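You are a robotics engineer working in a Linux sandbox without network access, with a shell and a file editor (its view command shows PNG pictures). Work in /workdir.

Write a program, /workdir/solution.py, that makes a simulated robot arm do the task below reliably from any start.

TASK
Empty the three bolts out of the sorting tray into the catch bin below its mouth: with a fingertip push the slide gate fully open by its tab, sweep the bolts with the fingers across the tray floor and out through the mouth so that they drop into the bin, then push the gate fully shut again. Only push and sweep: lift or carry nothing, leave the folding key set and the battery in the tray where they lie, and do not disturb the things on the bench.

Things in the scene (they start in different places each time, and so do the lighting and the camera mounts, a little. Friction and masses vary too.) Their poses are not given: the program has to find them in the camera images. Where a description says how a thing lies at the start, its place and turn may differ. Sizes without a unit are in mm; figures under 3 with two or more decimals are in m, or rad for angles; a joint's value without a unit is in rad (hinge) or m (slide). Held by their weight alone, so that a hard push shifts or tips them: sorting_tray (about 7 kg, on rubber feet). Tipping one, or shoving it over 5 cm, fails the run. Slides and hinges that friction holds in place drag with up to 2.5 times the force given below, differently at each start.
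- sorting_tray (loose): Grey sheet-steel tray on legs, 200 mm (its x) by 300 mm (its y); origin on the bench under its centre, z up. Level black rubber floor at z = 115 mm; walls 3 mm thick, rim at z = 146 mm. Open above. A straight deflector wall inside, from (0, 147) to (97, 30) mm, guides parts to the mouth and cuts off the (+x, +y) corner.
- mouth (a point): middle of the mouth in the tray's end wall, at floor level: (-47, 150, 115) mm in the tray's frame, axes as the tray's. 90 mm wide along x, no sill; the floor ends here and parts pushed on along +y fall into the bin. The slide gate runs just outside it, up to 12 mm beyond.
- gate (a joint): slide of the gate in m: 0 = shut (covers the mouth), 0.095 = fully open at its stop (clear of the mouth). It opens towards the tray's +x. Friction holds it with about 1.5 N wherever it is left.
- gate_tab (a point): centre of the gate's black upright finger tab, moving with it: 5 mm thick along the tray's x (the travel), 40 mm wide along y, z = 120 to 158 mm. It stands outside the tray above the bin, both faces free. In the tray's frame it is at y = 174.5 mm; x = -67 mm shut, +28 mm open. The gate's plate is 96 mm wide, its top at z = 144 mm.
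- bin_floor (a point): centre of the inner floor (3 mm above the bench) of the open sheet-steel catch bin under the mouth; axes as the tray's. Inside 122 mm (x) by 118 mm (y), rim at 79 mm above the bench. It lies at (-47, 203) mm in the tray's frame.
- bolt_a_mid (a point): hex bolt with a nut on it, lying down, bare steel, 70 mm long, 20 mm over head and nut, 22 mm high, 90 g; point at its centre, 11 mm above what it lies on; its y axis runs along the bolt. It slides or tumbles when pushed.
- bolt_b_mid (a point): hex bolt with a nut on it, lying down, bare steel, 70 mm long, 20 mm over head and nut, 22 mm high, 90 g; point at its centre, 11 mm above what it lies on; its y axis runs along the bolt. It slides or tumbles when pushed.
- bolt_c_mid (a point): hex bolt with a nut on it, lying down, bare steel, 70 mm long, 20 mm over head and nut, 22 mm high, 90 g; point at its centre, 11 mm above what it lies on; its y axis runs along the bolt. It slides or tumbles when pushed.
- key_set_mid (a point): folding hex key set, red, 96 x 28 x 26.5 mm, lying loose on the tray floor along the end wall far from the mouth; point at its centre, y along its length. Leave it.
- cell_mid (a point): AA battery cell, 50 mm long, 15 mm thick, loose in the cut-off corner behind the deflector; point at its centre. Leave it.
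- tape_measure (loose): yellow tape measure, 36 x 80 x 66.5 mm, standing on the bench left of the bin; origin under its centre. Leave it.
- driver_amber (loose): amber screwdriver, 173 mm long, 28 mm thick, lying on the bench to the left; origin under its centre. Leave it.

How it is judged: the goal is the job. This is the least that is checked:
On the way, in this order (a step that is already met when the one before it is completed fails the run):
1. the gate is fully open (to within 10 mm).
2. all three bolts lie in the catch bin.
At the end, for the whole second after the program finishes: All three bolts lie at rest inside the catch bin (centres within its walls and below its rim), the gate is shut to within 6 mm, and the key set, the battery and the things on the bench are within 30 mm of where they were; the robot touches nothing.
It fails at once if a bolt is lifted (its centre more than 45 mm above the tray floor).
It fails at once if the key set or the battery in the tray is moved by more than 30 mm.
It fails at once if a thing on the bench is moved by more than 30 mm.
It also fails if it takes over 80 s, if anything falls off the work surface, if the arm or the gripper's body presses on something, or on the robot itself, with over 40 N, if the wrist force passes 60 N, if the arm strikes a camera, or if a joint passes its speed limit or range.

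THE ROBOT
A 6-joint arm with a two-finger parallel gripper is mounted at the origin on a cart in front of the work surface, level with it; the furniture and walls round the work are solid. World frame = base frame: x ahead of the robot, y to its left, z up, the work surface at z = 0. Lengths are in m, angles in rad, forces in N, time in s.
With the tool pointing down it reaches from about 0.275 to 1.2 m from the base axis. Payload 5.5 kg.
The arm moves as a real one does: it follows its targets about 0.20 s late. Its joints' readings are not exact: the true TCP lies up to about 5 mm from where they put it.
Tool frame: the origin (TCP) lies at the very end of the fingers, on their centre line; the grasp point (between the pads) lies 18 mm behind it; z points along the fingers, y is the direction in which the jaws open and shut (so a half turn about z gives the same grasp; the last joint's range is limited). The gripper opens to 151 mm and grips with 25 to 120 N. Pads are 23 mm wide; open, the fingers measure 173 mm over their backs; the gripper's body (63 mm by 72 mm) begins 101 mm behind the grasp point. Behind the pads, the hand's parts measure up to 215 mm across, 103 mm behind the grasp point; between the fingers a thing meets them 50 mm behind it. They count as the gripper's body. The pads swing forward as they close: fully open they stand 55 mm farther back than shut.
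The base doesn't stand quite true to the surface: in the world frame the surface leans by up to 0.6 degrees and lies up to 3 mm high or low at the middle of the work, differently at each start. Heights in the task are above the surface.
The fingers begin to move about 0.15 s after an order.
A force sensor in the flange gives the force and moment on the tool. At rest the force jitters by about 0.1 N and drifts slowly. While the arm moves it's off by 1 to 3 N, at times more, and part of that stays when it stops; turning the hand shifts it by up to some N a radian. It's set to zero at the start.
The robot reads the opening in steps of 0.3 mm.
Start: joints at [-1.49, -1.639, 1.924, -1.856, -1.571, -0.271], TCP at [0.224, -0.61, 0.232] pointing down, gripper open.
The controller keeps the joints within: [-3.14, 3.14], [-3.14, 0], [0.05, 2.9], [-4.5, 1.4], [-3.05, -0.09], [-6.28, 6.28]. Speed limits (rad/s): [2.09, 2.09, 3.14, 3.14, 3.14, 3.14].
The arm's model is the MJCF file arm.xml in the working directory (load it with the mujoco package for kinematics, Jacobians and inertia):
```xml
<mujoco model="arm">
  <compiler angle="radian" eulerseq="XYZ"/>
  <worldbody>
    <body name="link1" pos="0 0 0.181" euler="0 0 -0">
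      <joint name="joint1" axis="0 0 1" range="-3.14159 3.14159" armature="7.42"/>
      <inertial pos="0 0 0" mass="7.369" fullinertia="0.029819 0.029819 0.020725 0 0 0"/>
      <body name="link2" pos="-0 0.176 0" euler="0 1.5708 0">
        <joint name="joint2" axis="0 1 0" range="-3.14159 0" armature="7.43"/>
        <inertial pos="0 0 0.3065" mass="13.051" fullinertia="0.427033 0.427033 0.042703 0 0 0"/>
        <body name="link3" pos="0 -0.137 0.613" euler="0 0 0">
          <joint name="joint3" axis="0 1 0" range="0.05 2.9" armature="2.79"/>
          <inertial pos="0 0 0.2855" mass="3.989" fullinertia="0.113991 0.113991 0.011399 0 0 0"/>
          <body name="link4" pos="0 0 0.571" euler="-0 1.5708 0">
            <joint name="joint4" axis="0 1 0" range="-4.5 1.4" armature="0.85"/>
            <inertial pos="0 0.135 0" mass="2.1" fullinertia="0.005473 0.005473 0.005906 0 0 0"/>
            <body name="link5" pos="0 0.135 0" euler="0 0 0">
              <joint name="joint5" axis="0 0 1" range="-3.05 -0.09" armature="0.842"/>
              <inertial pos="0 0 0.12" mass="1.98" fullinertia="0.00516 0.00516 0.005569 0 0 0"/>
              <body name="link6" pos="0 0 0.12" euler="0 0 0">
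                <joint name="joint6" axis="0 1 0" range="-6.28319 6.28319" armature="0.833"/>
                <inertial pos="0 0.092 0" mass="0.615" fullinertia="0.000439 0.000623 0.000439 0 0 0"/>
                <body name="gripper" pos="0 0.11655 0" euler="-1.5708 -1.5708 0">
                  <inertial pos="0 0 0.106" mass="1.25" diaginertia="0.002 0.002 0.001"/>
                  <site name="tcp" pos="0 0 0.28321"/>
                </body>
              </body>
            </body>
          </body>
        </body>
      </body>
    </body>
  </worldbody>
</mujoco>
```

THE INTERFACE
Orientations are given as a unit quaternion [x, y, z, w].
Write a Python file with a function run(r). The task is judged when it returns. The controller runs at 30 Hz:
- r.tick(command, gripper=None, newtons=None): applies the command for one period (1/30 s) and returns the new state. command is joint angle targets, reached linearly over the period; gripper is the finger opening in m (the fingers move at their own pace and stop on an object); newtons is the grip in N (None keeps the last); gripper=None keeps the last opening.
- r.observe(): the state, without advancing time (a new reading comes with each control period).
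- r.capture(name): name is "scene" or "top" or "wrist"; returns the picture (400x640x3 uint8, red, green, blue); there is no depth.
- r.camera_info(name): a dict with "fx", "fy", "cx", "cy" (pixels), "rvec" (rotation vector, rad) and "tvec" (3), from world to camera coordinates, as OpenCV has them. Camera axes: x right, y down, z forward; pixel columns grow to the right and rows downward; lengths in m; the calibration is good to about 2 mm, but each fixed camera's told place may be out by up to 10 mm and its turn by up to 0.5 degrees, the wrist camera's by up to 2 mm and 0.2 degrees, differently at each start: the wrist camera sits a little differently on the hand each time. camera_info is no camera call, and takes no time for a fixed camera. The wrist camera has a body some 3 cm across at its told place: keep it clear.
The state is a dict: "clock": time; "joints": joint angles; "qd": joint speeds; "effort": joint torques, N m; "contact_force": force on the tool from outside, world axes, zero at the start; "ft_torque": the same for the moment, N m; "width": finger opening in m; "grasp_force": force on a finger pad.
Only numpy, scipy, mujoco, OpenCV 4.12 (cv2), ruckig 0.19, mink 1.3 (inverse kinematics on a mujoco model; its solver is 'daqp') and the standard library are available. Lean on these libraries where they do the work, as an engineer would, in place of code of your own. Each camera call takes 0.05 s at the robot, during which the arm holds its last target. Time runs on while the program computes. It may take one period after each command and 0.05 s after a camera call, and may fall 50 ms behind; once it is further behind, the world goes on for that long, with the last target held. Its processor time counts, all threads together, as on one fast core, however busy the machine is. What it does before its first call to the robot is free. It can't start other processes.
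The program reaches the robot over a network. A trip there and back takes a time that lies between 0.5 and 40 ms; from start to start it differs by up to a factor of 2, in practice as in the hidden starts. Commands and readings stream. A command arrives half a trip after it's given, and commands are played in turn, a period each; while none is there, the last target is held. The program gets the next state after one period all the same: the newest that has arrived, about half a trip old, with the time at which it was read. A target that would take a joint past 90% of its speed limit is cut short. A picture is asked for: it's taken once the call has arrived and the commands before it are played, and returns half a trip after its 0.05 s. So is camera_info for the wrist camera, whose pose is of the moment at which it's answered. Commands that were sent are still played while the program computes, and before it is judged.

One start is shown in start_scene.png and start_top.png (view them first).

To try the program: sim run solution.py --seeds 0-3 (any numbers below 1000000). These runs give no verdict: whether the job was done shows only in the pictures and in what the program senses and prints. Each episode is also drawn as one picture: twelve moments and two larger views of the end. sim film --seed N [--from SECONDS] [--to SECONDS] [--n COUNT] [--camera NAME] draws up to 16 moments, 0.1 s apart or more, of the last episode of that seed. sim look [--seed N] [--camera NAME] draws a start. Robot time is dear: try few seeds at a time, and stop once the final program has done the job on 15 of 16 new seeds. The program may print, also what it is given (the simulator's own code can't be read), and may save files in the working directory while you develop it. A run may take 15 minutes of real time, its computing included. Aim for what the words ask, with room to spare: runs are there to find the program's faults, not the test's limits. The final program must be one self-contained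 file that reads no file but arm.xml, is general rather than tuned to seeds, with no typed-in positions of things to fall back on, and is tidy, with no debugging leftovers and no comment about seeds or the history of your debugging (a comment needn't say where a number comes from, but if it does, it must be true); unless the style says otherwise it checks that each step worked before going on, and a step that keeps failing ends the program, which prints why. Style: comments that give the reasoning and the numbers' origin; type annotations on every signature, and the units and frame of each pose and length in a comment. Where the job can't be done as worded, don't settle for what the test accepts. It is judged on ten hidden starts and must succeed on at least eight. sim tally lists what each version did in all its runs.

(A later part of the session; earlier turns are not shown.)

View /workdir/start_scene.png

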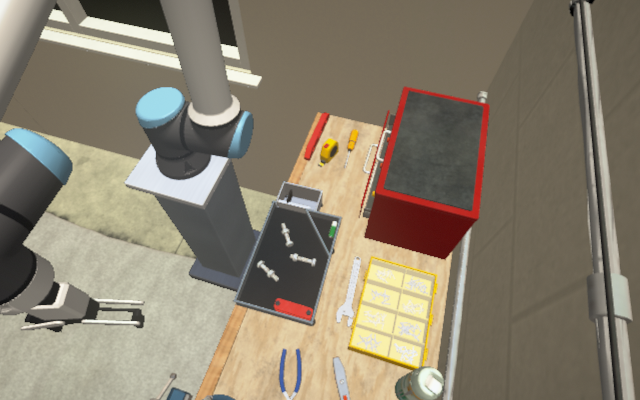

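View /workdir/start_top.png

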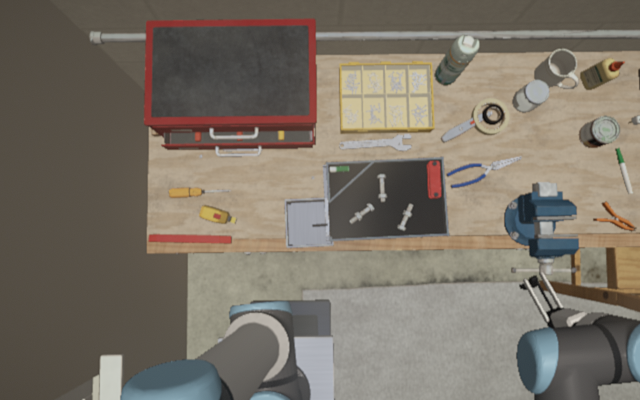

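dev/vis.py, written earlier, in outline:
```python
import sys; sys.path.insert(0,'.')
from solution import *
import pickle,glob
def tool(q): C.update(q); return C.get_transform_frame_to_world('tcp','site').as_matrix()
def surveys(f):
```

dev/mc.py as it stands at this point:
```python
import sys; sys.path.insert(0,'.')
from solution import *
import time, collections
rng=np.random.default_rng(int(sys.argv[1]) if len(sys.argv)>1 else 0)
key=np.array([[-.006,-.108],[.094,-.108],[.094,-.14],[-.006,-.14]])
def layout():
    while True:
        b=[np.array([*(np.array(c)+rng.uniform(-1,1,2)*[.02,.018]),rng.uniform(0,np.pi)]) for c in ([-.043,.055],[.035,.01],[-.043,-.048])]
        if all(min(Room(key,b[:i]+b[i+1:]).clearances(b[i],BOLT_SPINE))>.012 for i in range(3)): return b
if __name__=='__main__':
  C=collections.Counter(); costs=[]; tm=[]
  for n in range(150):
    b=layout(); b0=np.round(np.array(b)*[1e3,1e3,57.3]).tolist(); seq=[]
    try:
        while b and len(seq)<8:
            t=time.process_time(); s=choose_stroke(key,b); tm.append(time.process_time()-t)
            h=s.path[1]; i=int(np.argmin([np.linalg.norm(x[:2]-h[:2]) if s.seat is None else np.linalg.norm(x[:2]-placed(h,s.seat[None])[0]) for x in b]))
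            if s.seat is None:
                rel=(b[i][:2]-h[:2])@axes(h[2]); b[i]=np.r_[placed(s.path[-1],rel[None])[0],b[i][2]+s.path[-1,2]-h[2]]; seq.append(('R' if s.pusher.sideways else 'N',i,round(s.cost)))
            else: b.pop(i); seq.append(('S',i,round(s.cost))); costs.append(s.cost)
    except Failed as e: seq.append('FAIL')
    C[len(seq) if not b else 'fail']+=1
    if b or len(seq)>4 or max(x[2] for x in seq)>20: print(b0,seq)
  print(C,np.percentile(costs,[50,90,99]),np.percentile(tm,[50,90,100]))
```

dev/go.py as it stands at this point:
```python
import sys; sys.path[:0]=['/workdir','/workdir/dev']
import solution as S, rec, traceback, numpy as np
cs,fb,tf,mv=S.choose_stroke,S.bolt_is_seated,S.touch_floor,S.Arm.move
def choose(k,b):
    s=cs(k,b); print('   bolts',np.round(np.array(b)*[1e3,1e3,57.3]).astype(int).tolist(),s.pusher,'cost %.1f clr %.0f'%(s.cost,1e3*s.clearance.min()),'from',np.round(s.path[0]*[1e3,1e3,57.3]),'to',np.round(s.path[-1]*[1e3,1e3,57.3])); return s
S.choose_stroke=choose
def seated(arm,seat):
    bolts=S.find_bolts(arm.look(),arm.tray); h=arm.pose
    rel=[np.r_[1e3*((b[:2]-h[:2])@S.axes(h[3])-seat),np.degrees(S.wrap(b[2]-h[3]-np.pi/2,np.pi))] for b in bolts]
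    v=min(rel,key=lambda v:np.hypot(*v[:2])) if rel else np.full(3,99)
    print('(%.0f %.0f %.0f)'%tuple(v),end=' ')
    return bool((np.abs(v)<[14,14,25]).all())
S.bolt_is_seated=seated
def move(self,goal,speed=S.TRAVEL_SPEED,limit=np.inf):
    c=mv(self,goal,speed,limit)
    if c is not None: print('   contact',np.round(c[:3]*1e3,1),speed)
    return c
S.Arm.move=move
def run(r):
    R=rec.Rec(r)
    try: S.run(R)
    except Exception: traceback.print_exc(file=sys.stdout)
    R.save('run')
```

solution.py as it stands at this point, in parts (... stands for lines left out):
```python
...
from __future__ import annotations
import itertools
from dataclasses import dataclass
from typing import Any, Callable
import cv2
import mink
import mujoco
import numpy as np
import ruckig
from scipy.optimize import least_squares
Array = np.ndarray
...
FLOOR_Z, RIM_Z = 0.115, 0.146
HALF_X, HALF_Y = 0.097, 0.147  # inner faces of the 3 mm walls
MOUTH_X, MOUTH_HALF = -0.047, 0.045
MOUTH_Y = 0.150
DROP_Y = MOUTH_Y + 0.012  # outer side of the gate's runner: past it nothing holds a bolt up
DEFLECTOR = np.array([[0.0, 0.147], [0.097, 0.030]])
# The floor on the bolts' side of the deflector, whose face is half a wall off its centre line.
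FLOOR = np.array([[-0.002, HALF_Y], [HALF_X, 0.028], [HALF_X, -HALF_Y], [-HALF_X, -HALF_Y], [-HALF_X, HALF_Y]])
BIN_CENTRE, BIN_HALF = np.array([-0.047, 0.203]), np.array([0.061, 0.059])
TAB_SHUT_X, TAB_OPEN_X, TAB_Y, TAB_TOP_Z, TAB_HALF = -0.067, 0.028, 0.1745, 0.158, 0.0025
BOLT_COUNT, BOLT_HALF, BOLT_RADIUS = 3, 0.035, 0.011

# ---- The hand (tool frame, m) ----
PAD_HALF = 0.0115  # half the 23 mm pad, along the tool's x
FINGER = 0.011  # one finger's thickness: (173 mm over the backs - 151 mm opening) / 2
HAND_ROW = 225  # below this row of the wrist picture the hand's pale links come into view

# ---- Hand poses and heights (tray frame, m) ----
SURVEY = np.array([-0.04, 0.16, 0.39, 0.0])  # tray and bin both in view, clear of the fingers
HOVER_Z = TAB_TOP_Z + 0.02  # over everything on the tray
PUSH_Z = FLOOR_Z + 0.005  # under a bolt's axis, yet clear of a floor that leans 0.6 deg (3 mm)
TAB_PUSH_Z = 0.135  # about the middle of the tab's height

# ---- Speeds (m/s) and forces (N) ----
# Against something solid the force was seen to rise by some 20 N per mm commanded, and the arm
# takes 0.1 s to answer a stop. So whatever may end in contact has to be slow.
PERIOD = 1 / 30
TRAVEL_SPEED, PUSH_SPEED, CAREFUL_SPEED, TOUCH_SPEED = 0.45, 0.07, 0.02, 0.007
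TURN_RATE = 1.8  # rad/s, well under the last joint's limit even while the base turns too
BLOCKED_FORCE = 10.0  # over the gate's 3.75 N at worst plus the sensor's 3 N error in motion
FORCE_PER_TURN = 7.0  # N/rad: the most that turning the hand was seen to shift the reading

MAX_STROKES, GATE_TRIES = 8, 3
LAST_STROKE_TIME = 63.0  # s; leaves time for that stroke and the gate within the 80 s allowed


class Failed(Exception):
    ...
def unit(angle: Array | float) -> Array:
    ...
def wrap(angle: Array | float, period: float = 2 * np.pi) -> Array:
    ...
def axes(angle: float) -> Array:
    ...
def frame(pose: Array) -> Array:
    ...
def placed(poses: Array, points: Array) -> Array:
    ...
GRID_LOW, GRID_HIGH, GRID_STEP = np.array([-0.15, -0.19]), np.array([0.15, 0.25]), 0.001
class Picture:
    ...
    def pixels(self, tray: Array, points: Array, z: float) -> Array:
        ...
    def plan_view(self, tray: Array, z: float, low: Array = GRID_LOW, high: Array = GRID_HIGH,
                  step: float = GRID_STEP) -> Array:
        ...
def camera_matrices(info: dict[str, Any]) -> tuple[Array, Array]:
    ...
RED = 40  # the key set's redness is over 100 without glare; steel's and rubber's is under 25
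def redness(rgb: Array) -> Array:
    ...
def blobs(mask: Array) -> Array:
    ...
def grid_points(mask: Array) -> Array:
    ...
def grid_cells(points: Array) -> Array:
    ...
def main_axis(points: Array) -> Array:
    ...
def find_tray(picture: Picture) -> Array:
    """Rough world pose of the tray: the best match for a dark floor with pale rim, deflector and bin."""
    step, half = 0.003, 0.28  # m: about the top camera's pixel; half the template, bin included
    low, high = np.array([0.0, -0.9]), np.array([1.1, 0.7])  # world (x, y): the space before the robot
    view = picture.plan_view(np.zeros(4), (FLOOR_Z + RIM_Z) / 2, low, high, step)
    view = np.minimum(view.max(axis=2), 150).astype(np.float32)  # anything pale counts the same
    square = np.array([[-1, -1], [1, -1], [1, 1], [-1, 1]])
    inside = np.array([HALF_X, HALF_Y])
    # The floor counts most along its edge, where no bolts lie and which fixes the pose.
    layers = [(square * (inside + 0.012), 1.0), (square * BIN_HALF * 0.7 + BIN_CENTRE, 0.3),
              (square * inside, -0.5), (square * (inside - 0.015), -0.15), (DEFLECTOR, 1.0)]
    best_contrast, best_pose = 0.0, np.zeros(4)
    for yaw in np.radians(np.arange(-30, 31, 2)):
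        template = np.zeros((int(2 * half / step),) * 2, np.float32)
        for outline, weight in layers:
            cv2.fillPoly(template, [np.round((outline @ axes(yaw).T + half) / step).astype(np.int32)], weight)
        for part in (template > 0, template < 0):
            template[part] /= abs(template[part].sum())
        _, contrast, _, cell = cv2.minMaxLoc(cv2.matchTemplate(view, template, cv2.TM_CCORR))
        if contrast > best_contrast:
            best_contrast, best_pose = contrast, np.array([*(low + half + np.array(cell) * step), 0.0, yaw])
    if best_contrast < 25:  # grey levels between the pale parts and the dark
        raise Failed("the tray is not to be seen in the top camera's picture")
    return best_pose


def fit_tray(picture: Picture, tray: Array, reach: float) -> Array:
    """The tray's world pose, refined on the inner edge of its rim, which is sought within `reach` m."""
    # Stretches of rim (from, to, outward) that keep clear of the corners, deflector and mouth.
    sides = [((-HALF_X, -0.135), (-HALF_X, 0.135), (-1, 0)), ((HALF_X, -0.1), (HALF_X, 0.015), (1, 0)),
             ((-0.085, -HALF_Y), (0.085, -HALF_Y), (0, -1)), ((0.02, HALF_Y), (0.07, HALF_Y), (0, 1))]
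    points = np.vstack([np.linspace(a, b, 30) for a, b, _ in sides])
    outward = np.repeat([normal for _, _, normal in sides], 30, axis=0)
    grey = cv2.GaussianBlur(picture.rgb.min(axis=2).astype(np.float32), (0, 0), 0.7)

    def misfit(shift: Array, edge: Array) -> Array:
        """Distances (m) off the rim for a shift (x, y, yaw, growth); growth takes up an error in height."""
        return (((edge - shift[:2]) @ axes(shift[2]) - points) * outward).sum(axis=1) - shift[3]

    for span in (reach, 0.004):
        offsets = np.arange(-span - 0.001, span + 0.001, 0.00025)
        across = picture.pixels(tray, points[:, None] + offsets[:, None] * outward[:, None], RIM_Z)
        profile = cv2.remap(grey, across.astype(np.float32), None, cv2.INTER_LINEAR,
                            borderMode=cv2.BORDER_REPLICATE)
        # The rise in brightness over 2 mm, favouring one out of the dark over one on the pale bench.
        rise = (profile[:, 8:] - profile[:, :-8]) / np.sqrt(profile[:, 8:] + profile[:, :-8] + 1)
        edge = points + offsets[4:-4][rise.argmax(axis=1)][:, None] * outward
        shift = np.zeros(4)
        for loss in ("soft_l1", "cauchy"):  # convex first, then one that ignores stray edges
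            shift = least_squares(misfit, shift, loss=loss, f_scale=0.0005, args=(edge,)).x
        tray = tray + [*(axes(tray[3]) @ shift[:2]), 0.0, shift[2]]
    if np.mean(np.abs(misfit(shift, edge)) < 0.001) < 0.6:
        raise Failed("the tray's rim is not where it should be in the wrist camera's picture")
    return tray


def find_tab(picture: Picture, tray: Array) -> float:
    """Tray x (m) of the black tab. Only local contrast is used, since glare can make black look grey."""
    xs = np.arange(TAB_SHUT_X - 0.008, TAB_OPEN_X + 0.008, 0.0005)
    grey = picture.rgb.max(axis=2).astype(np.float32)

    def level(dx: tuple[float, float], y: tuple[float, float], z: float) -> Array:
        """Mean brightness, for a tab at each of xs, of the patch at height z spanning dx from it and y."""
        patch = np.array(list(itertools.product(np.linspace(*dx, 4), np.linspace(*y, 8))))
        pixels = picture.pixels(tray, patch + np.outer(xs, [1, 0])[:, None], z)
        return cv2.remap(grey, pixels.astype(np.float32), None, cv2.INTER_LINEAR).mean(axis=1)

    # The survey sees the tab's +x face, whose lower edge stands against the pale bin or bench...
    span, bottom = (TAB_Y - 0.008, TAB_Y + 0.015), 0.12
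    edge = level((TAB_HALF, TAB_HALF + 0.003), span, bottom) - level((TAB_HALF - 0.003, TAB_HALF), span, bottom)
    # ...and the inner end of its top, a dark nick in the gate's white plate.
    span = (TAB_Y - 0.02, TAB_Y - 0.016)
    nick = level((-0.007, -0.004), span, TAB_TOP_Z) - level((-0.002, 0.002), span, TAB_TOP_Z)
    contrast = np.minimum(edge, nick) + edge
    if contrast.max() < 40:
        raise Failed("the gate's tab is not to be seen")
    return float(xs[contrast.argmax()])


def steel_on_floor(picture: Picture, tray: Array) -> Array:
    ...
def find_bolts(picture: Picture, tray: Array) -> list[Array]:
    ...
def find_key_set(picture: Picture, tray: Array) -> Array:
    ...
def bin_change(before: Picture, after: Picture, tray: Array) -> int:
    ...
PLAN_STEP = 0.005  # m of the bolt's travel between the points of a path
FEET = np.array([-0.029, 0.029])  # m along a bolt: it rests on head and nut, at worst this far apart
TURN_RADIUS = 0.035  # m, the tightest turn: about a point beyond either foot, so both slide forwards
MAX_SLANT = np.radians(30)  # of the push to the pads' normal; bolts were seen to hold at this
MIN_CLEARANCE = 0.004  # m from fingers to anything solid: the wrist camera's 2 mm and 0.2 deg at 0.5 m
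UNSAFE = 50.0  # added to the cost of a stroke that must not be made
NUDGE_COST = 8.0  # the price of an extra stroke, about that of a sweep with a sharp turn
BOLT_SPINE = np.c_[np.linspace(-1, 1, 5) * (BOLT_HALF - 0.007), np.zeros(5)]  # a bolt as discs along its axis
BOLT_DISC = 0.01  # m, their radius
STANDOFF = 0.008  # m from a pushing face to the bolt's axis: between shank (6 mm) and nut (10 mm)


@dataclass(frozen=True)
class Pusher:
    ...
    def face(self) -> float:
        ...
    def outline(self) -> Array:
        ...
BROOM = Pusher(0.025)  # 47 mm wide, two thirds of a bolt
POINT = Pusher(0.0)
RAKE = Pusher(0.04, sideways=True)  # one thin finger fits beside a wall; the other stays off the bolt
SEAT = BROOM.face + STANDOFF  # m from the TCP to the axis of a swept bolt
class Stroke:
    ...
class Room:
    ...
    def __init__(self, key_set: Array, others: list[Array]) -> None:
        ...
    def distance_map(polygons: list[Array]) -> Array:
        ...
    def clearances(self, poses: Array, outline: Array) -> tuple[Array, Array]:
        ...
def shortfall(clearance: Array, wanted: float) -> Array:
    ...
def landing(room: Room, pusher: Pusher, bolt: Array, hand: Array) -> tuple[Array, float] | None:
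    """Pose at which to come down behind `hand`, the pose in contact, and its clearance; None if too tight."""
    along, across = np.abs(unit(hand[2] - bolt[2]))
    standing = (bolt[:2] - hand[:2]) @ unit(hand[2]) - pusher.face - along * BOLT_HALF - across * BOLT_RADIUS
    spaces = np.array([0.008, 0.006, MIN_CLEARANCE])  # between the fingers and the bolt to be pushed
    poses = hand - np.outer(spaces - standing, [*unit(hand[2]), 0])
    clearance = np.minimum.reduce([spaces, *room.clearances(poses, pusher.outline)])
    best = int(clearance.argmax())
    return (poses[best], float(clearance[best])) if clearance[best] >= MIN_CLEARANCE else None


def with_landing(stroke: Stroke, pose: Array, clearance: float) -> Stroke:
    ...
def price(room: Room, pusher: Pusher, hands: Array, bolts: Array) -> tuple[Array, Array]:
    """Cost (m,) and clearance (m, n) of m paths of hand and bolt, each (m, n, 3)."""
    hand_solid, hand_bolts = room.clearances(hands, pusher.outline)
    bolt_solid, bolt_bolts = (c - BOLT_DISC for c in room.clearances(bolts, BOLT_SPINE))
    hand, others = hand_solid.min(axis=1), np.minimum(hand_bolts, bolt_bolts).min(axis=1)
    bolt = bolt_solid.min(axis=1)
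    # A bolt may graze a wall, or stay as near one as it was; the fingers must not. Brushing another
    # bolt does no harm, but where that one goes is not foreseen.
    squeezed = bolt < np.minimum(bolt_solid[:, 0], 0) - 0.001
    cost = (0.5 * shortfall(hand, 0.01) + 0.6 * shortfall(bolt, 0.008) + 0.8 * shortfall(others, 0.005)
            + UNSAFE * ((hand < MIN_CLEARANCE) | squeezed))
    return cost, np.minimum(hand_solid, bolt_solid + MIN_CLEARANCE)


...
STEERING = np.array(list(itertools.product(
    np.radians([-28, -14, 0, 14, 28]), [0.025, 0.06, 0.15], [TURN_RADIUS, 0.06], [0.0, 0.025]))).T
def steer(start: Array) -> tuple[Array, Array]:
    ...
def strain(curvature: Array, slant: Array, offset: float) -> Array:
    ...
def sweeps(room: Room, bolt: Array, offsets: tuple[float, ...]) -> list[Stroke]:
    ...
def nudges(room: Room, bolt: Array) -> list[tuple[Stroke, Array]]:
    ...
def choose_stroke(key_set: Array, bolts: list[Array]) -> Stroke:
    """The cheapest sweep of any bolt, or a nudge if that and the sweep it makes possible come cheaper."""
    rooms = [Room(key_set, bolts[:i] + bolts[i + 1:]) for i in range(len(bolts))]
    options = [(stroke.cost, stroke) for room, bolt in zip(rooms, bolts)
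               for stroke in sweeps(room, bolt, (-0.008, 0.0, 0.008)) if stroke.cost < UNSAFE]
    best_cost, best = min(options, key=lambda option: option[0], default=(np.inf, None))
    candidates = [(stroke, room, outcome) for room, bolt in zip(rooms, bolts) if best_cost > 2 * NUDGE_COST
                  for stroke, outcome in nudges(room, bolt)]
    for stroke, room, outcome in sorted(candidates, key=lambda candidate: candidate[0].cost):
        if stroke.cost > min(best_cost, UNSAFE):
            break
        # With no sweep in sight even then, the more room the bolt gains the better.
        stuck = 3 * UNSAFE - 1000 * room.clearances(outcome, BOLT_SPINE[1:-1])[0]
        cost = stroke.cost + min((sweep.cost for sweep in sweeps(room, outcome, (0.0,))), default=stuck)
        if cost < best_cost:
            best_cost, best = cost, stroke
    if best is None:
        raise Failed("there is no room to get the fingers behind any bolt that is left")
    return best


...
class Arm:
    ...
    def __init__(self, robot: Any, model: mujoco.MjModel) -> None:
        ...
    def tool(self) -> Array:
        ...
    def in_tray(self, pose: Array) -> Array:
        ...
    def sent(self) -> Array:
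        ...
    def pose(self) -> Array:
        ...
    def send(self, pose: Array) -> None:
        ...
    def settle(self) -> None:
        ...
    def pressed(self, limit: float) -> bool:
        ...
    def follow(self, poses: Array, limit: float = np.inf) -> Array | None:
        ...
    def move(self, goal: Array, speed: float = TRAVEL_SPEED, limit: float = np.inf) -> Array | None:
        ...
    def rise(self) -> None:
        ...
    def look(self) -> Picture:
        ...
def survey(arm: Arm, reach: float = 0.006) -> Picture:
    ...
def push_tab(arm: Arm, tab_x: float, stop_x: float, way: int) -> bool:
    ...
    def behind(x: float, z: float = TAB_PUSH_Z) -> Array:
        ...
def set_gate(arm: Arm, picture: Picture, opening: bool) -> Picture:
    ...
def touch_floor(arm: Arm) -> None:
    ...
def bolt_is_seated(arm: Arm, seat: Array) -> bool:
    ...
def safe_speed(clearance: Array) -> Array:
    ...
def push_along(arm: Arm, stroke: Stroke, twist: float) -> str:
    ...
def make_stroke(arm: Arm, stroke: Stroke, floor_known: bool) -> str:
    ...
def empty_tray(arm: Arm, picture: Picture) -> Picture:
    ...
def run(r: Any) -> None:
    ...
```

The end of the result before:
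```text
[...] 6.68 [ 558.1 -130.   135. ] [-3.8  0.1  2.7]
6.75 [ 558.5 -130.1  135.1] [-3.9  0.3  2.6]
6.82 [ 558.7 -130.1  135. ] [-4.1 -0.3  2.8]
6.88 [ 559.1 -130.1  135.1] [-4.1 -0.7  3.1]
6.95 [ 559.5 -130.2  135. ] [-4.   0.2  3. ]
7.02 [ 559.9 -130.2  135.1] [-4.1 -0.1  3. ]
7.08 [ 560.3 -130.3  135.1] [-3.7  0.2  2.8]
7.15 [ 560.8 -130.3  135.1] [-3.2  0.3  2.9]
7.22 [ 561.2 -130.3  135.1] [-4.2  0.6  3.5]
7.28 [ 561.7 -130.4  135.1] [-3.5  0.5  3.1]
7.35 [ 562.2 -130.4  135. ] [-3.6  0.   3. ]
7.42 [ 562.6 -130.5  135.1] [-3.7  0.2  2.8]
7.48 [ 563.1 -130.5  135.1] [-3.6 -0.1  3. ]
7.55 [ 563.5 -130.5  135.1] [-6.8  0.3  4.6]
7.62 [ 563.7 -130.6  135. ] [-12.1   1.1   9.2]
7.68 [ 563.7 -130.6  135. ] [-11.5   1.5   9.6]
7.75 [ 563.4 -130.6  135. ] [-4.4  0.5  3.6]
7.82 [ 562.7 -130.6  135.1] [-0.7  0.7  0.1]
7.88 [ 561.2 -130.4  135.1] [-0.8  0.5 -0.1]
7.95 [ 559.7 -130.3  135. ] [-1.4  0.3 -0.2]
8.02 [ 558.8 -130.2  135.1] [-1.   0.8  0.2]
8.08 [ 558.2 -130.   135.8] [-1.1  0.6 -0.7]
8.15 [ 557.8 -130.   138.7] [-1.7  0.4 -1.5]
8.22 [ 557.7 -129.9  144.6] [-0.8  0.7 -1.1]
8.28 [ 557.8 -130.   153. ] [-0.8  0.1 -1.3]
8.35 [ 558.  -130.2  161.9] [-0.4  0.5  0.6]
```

```bash
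cd /workdir; cat > dev/prof.py <<'E'
import sys; sys.path[:0]=['.','dev']
from vis import *
T=[]
for f in sorted(glob.glob('data/run_*'))[:8]:
    d,top,P=surveys(f); tr=fit_tray(P[0],find_tray(top),.025); p=P[1]; tr=fit_tray(p,tr,.006)
    row=[]
    for a,b,n in [((-HALF_X, -0.135), (-HALF_X, 0.135), (-1, 0)), ((HALF_X, -0.1), (HALF_X, 0.015), (1, 0)),((-0.085, -HALF_Y), (0.085, -HALF_Y), (0, -1)), ((0.02, HALF_Y), (0.07, HALF_Y), (0, 1))]:
        off=np.arange(-.02,.012,.0001); pts=np.linspace(a,b,120)[:,None]+off[:,None]*np.array(n)
        im=cv2.remap(p.rgb,p.pixels(tr,pts,RIM_Z).astype('float32'),None,cv2.INTER_LINEAR); g=im.min(2).mean(0)
        im=np.vstack([im,np.full((130,320,3),255,'uint8')]); cv2.polylines(im,[np.c_[np.arange(320),249-g/2].astype('int32')],False,(0,0,0)); im[:,200]=(255,0,0); im[::3,230]=(0,0,255); row.append(im)
    T.append(np.hstack(row)); print(f)
cv2.imwrite('m.png',np.vstack(T)[...,::-1])
E
python3 dev/prof.py
```

View /workdir/m.png

```text
data/run_113725.pkl
data/run_126753.pkl
data/run_150057.pkl
data/run_91862.pkl
```

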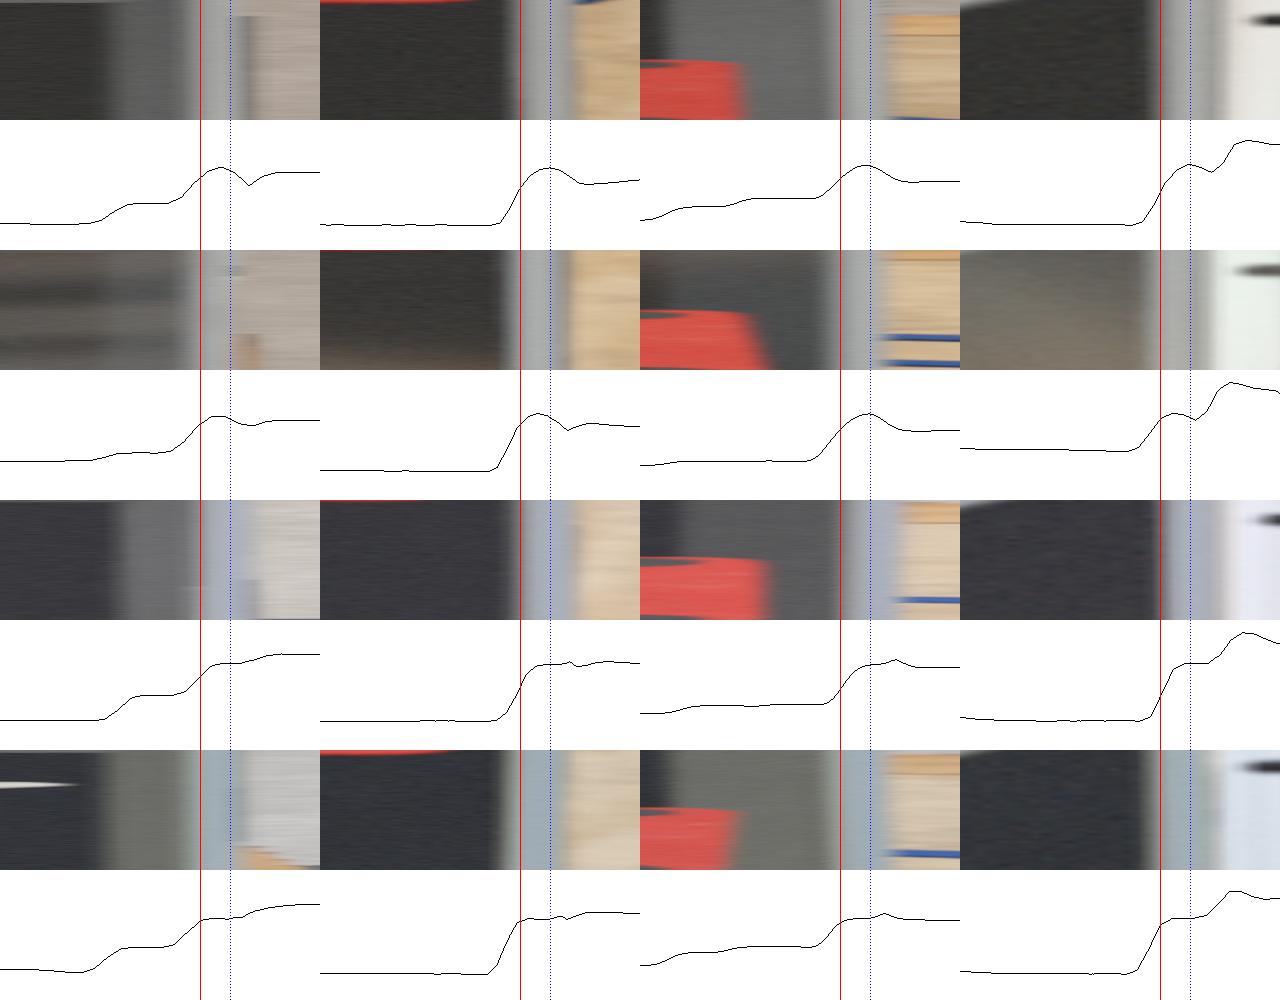

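```bash
cd /workdir; python3 - <<'E'
s=open('solution.py').read()
def rep(a,b):
    global s
    assert s.count(a)==1,(s.count(a),a); s=s.replace(a,b)
a=s.index("def fit_tray("); b=s.index("def find_tab(")
s=s[:a]+'''def fit_tray(picture: Picture, tray: Array, reach: float) -> Array:
    """The tray's world pose, refined on its four walls in a survey, each sought within `reach` m."""
    # Stretches of wall clear of corners, deflector and mouth: from, to, outward, whether its foot is in view.
    walls = [((-HALF_X, -0.135), (-HALF_X, 0.135), (-1, 0), True), ((HALF_X, -0.1), (HALF_X, 0.015), (1, 0), False),
             ((-0.085, -HALF_Y), (0.085, -HALF_Y), (0, -1), True), ((0.02, HALF_Y), (0.07, HALF_Y), (0, 1), False)]
    points = np.vstack([np.linspace(wall[0], wall[1], 30) for wall in walls])
    outward, foot_in_view = (np.repeat([wall[i] for wall in walls], 30, axis=0) for i in (2, 3))
    grey = cv2.GaussianBlur(picture.rgb.min(axis=2).astype(np.float32), (0, 0), 0.7)

    def rise(pose: Array, offsets: Array, z: float) -> Array:
        """Outward rise in brightness over 2 mm, at height z; one out of the dark counts for more."""
        inner, outer = (cv2.remap(grey, picture.pixels(
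            pose, points[:, None] + (offsets[:, None] + d) * outward[:, None], z).astype(np.float32),
            None, cv2.INTER_LINEAR, borderMode=cv2.BORDER_REPLICATE) for d in (-0.001, 0.001))
        return np.maximum(outer - inner, 0) / np.sqrt(outer + inner + 1)

    def misfit(shift: Array, found: Array) -> Array:
        """Distances (m) off the walls for a shift (x, y, yaw, scale); scale takes up an error in height."""
        return (((found - shift[:2]) @ axes(shift[2]) - points * (1 + shift[3])) * outward).sum(axis=1)

    for span in (reach, 0.004):
        # A wall's foot looks much like its rim, so where both show, they must be found together.
        offsets = np.arange(-span, span, 0.00025)
        evidence = rise(tray, offsets - BEAD, RIM_Z) + 0.7 * foot_in_view[:, None] * rise(tray, offsets, FLOOR_Z)
        found = points + offsets[evidence.argmax(axis=1)][:, None] * outward
        shift = np.zeros(4)
        for loss in ("soft_l1", "cauchy"):  # convex first, then one that ignores stray edges
            shift = least_squares(misfit, shift, loss=loss, f_scale=0.0005, args=(found,)).x
        tray = tray + [*(axes(tray[3]) @ shift[:2]), 0.0, shift[2]]
    if (np.abs(misfit(shift, found)) < 0.0015).reshape(len(walls), -1).mean(axis=1).min() < 0.3:
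        raise Failed("the tray's walls are not where they should be in the wrist camera's picture")
    return tray


'''+s[b:]
rep("BOLT_COUNT, BOLT_HALF, BOLT_RADIUS = 3, 0.035, 0.011\n","BOLT_COUNT, BOLT_HALF, BOLT_RADIUS = 3, 0.035, 0.011\nBEAD = 0.0015  # how far the rolled rim overhangs the walls, as measured in wrist pictures\n")
rep("SURVEY = np.array([-0.04,","SURVEY = np.array([-0.03,")
rep("best_contrast < 25","best_contrast < 10")
rep("    clearance = np.minimum.reduce([spaces, *room.clearances(poses, pusher.outline)])\n","    solid, bolts = room.clearances(poses, pusher.outline)\n    clearance = np.minimum.reduce([spaces, solid - BEAD, bolts])\n")
rep("    hand_solid, hand_bolts = room.clearances(hands, pusher.outline)\n","    hand_solid, hand_bolts = room.clearances(hands, pusher.outline)\n    hand_solid = hand_solid - BEAD\n")
rep("BLOCKED_FORCE = 10.0  # over the gate's 3.75 N at worst plus the sensor's 3 N error in motion","BLOCKED_FORCE = 12.0  # well over the gate's 3.75 N at worst plus the sensor's 3 N error in motion")
rep("key=lambda candidate: candidate[0].cost):","key=lambda candidate: candidate[0].cost)[:MAX_NUDGES]:")
rep("BOLT_SPINE = ","MAX_NUDGES = 100  # tried for one decision, since the clock runs while planning\nBOLT_SPINE = ")
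open('solution.py','w').write(s)
E
python3 dev/vis.py 40; OMP_NUM_THREADS=1 python3 dev/mc.py 1
```

```bash
cd /workdir; rm data/run_113725.pkl.bak 2>/dev/null; sim run dev/go.py --seeds 6,118,128,134
```

```text
data/run_113725.pkl [-7. -2.  0. 13.] [(-67.0, 3), (28.0, 3), (28.0, 2), (28.0, 1), (28.0, 0), (-68.5, 0)] [98. 41.]
data/run_126753.pkl [ -1.  -6.   0. -10.] [(-67.0, 3), (28.5, 3)] [99. 45.]
data/run_150057.pkl [ -0.  -3.   0. -13.] [(-63.5, 3), (28.0, 3), (28.5, 2), (28.5, 1), (28.5, 0), (-69.0, 0), (-69.0, 0), (-69.0, 0)] [99. 42.]
data/run_91862.pkl [ -6. -16.   0.  11.] [(-63.5, 3), (26.5, 3), (27.0, 3), (27.0, 2), (27.0, 1), (27.0, 0), (-68.5, 0)] [98. 42.]
[[-55.0, 40.0, 154.0], [49.0, 24.0, 85.0], [-52.0, -66.0, 116.0]] [('S', 0, 5), ('N', 1, 8), ('S', 1, 3), ('R', 0, 8), ('S', 0, 4)]
[[-46.0, 61.0, 82.0], [38.0, 22.0, 131.0], [-48.0, -50.0, 66.0]] [('N', 0, 10), ('S', 0, 4), ('S', 0, 8), ('N', 0, 8), ('S', 0, 4)]
[[-55.0, 46.0, 89.0], [36.0, 9.0, 97.0], [-54.0, -38.0, 50.0]] [('R', 0, 8), ('S', 0, 5), ('S', 0, 4), ('N', 0, 8), ('S', 0, 3)]
[[-30.0, 39.0, 149.0], [48.0, 25.0, 120.0], [-57.0, -50.0, 79.0]] [('S', 0, 5), ('R', 1, 9), ('S', 1, 3), ('R', 0, 9), ('S', 0, 4)]
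[[-35.0, 67.0, 64.0], [53.0, 21.0, 176.0], [-55.0, -49.0, 69.0]] [('S', 0, 5), ('R', 1, 8), ('S', 1, 5), ('R', 0, 9), ('S', 0, 7)]
[[-35.0, 48.0, 92.0], [25.0, 6.0, 96.0], [-57.0, -56.0, 76.0]] [('N', 0, 10), ('S', 0, 5), ('S', 0, 5), ('R', 0, 8), ('S', 0, 5)]
[[-59.0, 51.0, 82.0], [51.0, 7.0, 48.0], [-62.0, -56.0, 141.0]] [('R', 0, 8), ('S', 0, 2), ('S', 0, 10), ('N', 0, 11), ('S', 0, 3)]
[[-45.0, 62.0, 155.0], [31.0, 18.0, 136.0], [-60.0, -61.0, 135.0]] [('S', 0, 3), ('N', 1, 8), ('S', 1, 3), ('N', 0, 8), ('S', 0, 4)]
[[-61.0, 42.0, 145.0], [39.0, -0.0, 125.0], [-58.0, -42.0, 118.0]] [('R', 0, 11), ('S', 0, 2), ('S', 0, 6), ('N', 0, 8), ('S', 0, 3)]
[[-63.0, 60.0, 42.0], [53.0, -1.0, 57.0], [-24.0, -47.0, 166.0]] [('N', 0, 11), ('S', 0, 2), ('S', 1, 4), ('R', 0, 8), ('S', 0, 4)]
[[-34.0, 55.0, 121.0], [53.0, 0.0, 73.0], [-52.0, -64.0, 112.0]] [('S', 0, 8), ('N', 1, 8), ('S', 1, 3), ('R', 0, 8), ('S', 0, 4)]
[[-29.0, 69.0, 100.0], [44.0, 17.0, 147.0], [-52.0, -58.0, 134.0]] [('N', 0, 8), ('S', 0, 2), ('S', 1, 9), ('N', 0, 8), ('S', 0, 5)]
[[-25.0, 45.0, 102.0], [37.0, 5.0, 135.0], [-58.0, -53.0, 78.0]] [('N', 0, 9), ('S', 0, 3), ('S', 0, 15), ('R', 0, 8), ('S', 0, 5)]
[[-25.0, 62.0, 128.0], [55.0, 0.0, 109.0], [-59.0, -60.0, 125.0]] [('S', 0, 9), ('N', 1, 8), ('S', 1, 3), ('R', 0, 8), ('S', 0, 5)]
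[[-30.0, 60.0, 104.0], [47.0, 26.0, 167.0], [-31.0, -50.0, 138.0]] [('N', 0, 8), ('S', 0, 2), ('S', 1, 5), ('N', 0, 8), ('S', 0, 6)]
[[-47.0, 56.0, 68.0], [34.0, 16.0, 143.0], [-61.0, -52.0, 111.0]] [('N', 0, 9), ('S', 0, 7), ('S', 0, 15), ('R', 0, 8), ('S', 0, 3)]
[[-50.0, 54.0, 63.0], [45.0, 20.0, 3.0], [-57.0, -62.0, 64.0]] [('N', 0, 8), ('S', 0, 3), ('S', 0, 7), ('N', 0, 9), ('S', 0, 4)]
[[-56.0, 55.0, 119.0], [38.0, 19.0, 60.0], [-63.0, -58.0, 52.0]] [('S', 1, 8), ('N', 0, 8), ('S', 0, 2), ('N', 0, 8), ('S', 0, 4)]
[[-59.0, 39.0, 56.0], [19.0, 6.0, 104.0], [-60.0, -49.0, 100.0]] [('N', 0, 9), ('S', 0, 4), ('S', 0, 5), ('R', 0, 8), ('S', 0, 4)]
[[-37.0, 42.0, 41.0], [49.0, -5.0, 132.0], [-61.0, -48.0, 112.0]] [('S', 0, 3), ('R', 1, 8), ('S', 1, 3), ('N', 0, 8), ('S', 0, 6)]
Counter({3: 76, 4: 54, 5: 20}) [ 4.77494649  9.79200343 14.54445178] [0.13073381 0.9353149  3.78247898]
```

```text
seed 6: ran (48.87 s, 0.33 s of it while the program computed)
  peaks (forces smoothed over 0.04 s; joint_speed as a share of its limit): {'wrist_N': 17.55, 'joint_speed': 0.65}
  printed:
       contact [ 14.7 179.3 134.7] 0.007
     10.4 s  gate open: stop felt, tab seen -0.5 mm short of it
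       bolts [[-29, -50, 63], [-53, 71, 128], [37, 6, 159]] Pusher(gap=0.025, sideways=False) cost 7.0 clr 4 from [-69.  48.  38.] to [-43. 162.  77.]
       contact [-69.   48.  119.3] 0.007
    (4 0 0) (4 1 1)  20.1 s  sweep done; 2 left in the tray, 847 mm^2 of the bin changed
       bolts [[-29, -49, 63], [36, 6, 158]] Pusher(gap=0.025, sideways=False) cost 5.4 clr 8 from [ -1. -63. 153.] to [-47. 166.  90.]
    (0 -0 7) (-2 -1 0) (-2 -1 1) (-2 -2 0) (-2 -2 0) (-2 -1 1)  30.6 s  sweep done; 1 left in the tray, 2089 mm^2 of the bin changed
       bolts [[37, 6, 159]] Pusher(gap=0.025, sideways=False) cost 7.4 clr 8 from [ 25. -23.  69.] to [-51. 165.  78.]
    (3 2 2) (3 2 3) (3 2 3) (1 3 9) (0 3 10)  39.6 s  sweep done; 0 left in the tray, 1093 mm^2 of the bin changed
       contact [-51.6 179.6 135.4] 0.007
     47.5 s  gate shut: stop felt, tab seen -1.0 mm short of it
    Done: the tray is empty of bolts and the gate is shut.
    saved data/run_150057.pkl
seed 118: ran (64.02 s, 1.27 s of it while the program computed)
  peaks (forces smoothed over 0.04 s; joint_speed as a share of its limit): {'wrist_N': 18.82, 'joint_speed': 0.65}
  printed:
       contact [ 13.7 179.3 135.1] 0.007
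     10.1 s  gate open: stop felt, tab seen -0.0 mm short of it
       bolts [[-39, -62, 98], [-37, 50, 64], [32, 23, 141]] Pusher(gap=0.0, sideways=False) cost 8.7 clr 8 from [-20.  14. 154.] to [-67.  56.  95.]
       contact [-20.1  13.6 115.9] 0.007
     20.1 s  nudge done; 3 left in the tray, 271 mm^2 of the bin changed
       bolts [[-38, -63, 98], [32, 23, 142], [-41, 72, 169]] Pusher(gap=0.025, sideways=False) cost 2.1 clr 8 from [-47.  42.  79.] to [-47. 163.  90.]
    (3 1 3) (2 2 9)  27.7 s  sweep done; 2 left in the tray, 989 mm^2 of the bin changed
       bolts [[-39, -62, 98], [32, 23, 141]] Pusher(gap=0.025, sideways=False) cost 12.3 clr 8 from [-69. -67.   8.] to [-42. 165. 104.]
    (3 0 -8) (3 0 -9) (3 -0 -11) (4 -1 -13) (3 1 -8) (2 0 -8) (2 1 -8)  38.0 s  sweep done; 1 left in the tray, 1237 mm^2 of the bin changed
       bolts [[32, 23, 142]] Pusher(gap=0.04, sideways=True) cost 8.0 clr 8 from [ 51.   7. 232.] to [-10. -11. 172.]
     44.9 s  nudge done; 1 left in the tray, 1 mm^2 of the bin changed
       bolts [[1, 12, 88]] Pusher(gap=0.025, sideways=False) cost 4.6 clr 8 from [ 32.  11. 178.] to [-47. 163.  90.]
    (5 1 0) (5 1 1) (4 0 -4) (2 -1 -9) (2 -1 -9)  54.8 s  sweep done; 0 left in the tray, 2079 mm^2 of the bin changed
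       contact [-52.4 179.6 135. ] 0.007
     62.7 s  gate shut: stop felt, tab seen -0.5 mm short of it
    Done: the tray is empty of bolts and the gate is shut.
    saved data/run_144068.pkl
seed 128: ran (55.89 s, 0.5 s of it while the program computed)
  peaks (forces smoothed over 0.04 s; joint_speed as a share of its limit): {'wrist_N': 16.29, 'joint_speed': 0.66}
  printed:
       contact [ 12.2 179.4 134.7] 0.007
     10.1 s  gate open: stop felt, tab seen -0.5 mm short of it
       bolts [[33, 12, 157], [-51, -53, 67], [-33, 62, 115]] Pusher(gap=0.025, sideways=False) cost 9.9 clr 8 from [-57.  42.  25.] to [-46. 164.  66.]
       contact [-57.   41.6 115.6] 0.007
    (1 2 -1) (0 2 0) (0 2 -0)  20.9 s  sweep done; 2 left in the tray, 760 mm^2 of the bin changed
       bolts [[33, 12, 157], [-51, -53, 67]] Pusher(gap=0.025, sideways=False) cost 8.2 clr 8 from [ 21. -16.  67.] to [-46. 162.  92.]
    (3 -0 -8) (4 0 -8) (4 0 -8) (4 0 -8) (4 0 -8)  29.9 s  sweep done; 1 left in the tray, 1666 mm^2 of the bin changed
       bolts [[-51, -53, 68]] Pusher(gap=0.0, sideways=False) cost 8.0 clr 8 from [-70. -18. -22.] to [-32. -31. -52.]
     36.2 s  nudge done; 1 left in the tray, 11 mm^2 of the bin changed
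       bolts [[-38, -64, -148]] Pusher(gap=0.025, sideways=False) cost 3.7 clr 8 from [-22. -90. 122.] to [-47. 165.  90.]
    (3 1 8) (3 1 9) (3 1 9) (3 1 9) (3 1 9) (3 1 9) (3 1 9)  46.5 s  sweep done; 0 left in the tray, 2311 mm^2 of the bin changed
       contact [-53.7 179.5 135.3] 0.007
     54.6 s  gate shut: stop felt, tab seen -0.5 mm short of it
    Done: the tray is empty of bolts and the gate is shut.
    saved data/run_126753.pkl
seed 134: ran (50.14 s, 0.2 s of it while the program computed)
  peaks (forces smoothed over 0.04 s; joint_speed as a share of its limit): {'wrist_N': 16.88, 'joint_speed': 0.68}
  printed:
       contact [ 12.7 179.4 134.8] 0.007
     10.1 s  gate open: stop felt, tab seen -0.0 mm short of it
       bolts [[-51, -49, -178], [25, 11, 162], [-52, 47, -136]] Pusher(gap=0.025, sideways=False) cost 8.9 clr 4 from [-34.  27. 134.] to [-48. 165.  89.]
       contact [-34.   27.4 113.8] 0.007
    (4 3 -4) (3 -0 -8) (3 1 -8)  22.1 s  sweep done; 2 left in the tray, 848 mm^2 of the bin changed
       bolts [[-51, -49, -178], [25, 11, 161]] Pusher(gap=0.025, sideways=False) cost 5.8 clr 8 from [-50. -79.  92.] to [-47. 167.  90.]
    (0 2 0) (0 2 0) (0 3 0) (-0 3 0) (0 3 -0) (-0 3 0)  31.9 s  sweep done; 1 left in the tray, 1755 mm^2 of the bin changed
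       bolts [[25, 11, 161]] Pusher(gap=0.025, sideways=False) cost 7.0 clr 8 from [ 15. -18.  71.] to [-51. 166.  77.]
    (3 1 -8) (3 1 -8) (3 1 -8) (3 1 -8) (3 1 -8)  40.8 s  sweep done; 0 left in the tray, 3391 mm^2 of the bin changed
       contact [-53.3 179.5 135.3] 0.007
     48.8 s  gate shut: stop felt, tab seen -0.0 mm short of it
    Done: the tray is empty of bolts and the gate is shut.
    saved data/run_121154.pkl
seed 6 drawn, picture: /workdir/pics/film_12_6.png
seed 118 drawn, picture: /workdir/pics/film_12_118.png
seed 128 drawn, picture: /workdir/pics/film_12_128.png
seed 134 drawn, picture: /workdir/pics/film_12_134.png
4 run
```

View /workdir/pics/film_12_128.png

```bash
cd /workdir; python3 - <<'E'
import sys; sys.path[:0]=['.','dev']
from vis import *
T=[]
for f in sorted(glob.glob('data/run_*')):
    d,top,P=surveys(f); tr=fit_tray(P[0],find_tray(top),.025); tr=fit_tray(P[-1],tr,.006)
    T.append(np.hstack([p.plan_view(tr,.014,BIN_CENTRE-BIN_HALF-.03,BIN_CENTRE+BIN_HALF+.03,.0007)[::-1] for p in (P[0],P[-1])]))
    print(f,[bin_change(a,b,tr) for a,b in zip(P,P[1:])])
cv2.imwrite('m.png',np.vstack([np.hstack(T[i:i+2]) for i in (0,2,4)])[...,::-1])
E
```

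View /workdir/m.png

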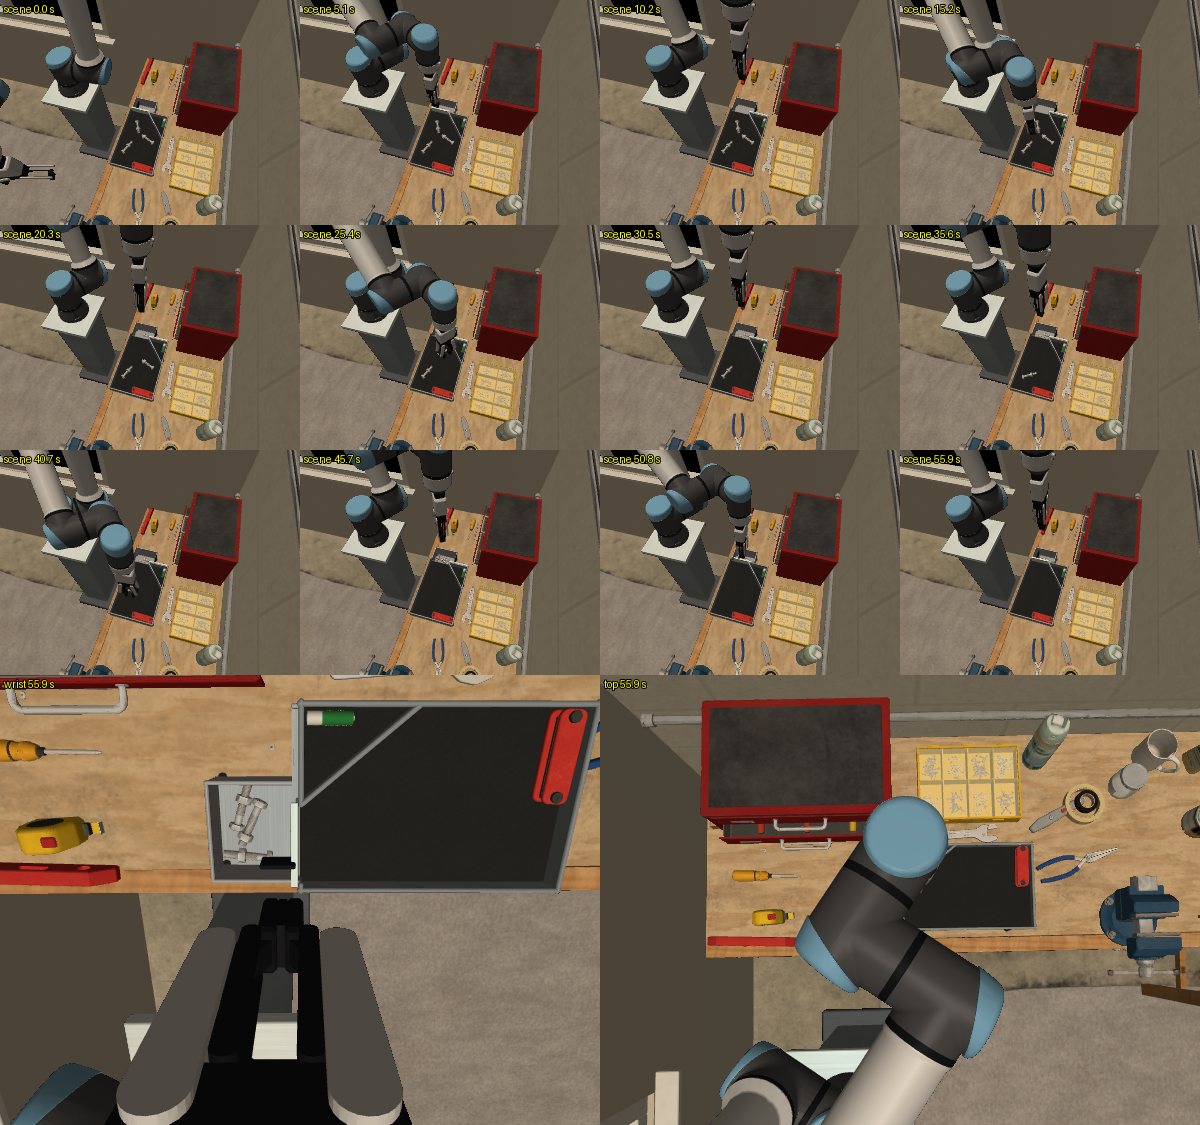

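```text
data/run_113725.pkl [2115, 741, 2403, 1949, 1805]
data/run_121154.pkl [3012, 838, 1739, 3373, 1979]
data/run_126753.pkl [2203, 757, 1659, 11, 2305, 1935]
data/run_144068.pkl [2272, 285, 989, 1236, 2, 2090, 1904]
data/run_150057.pkl [2346, 847, 2075, 1092, 1792]
data/run_91862.pkl [2648, 364, 790, 1750, 1370, 1687]
```

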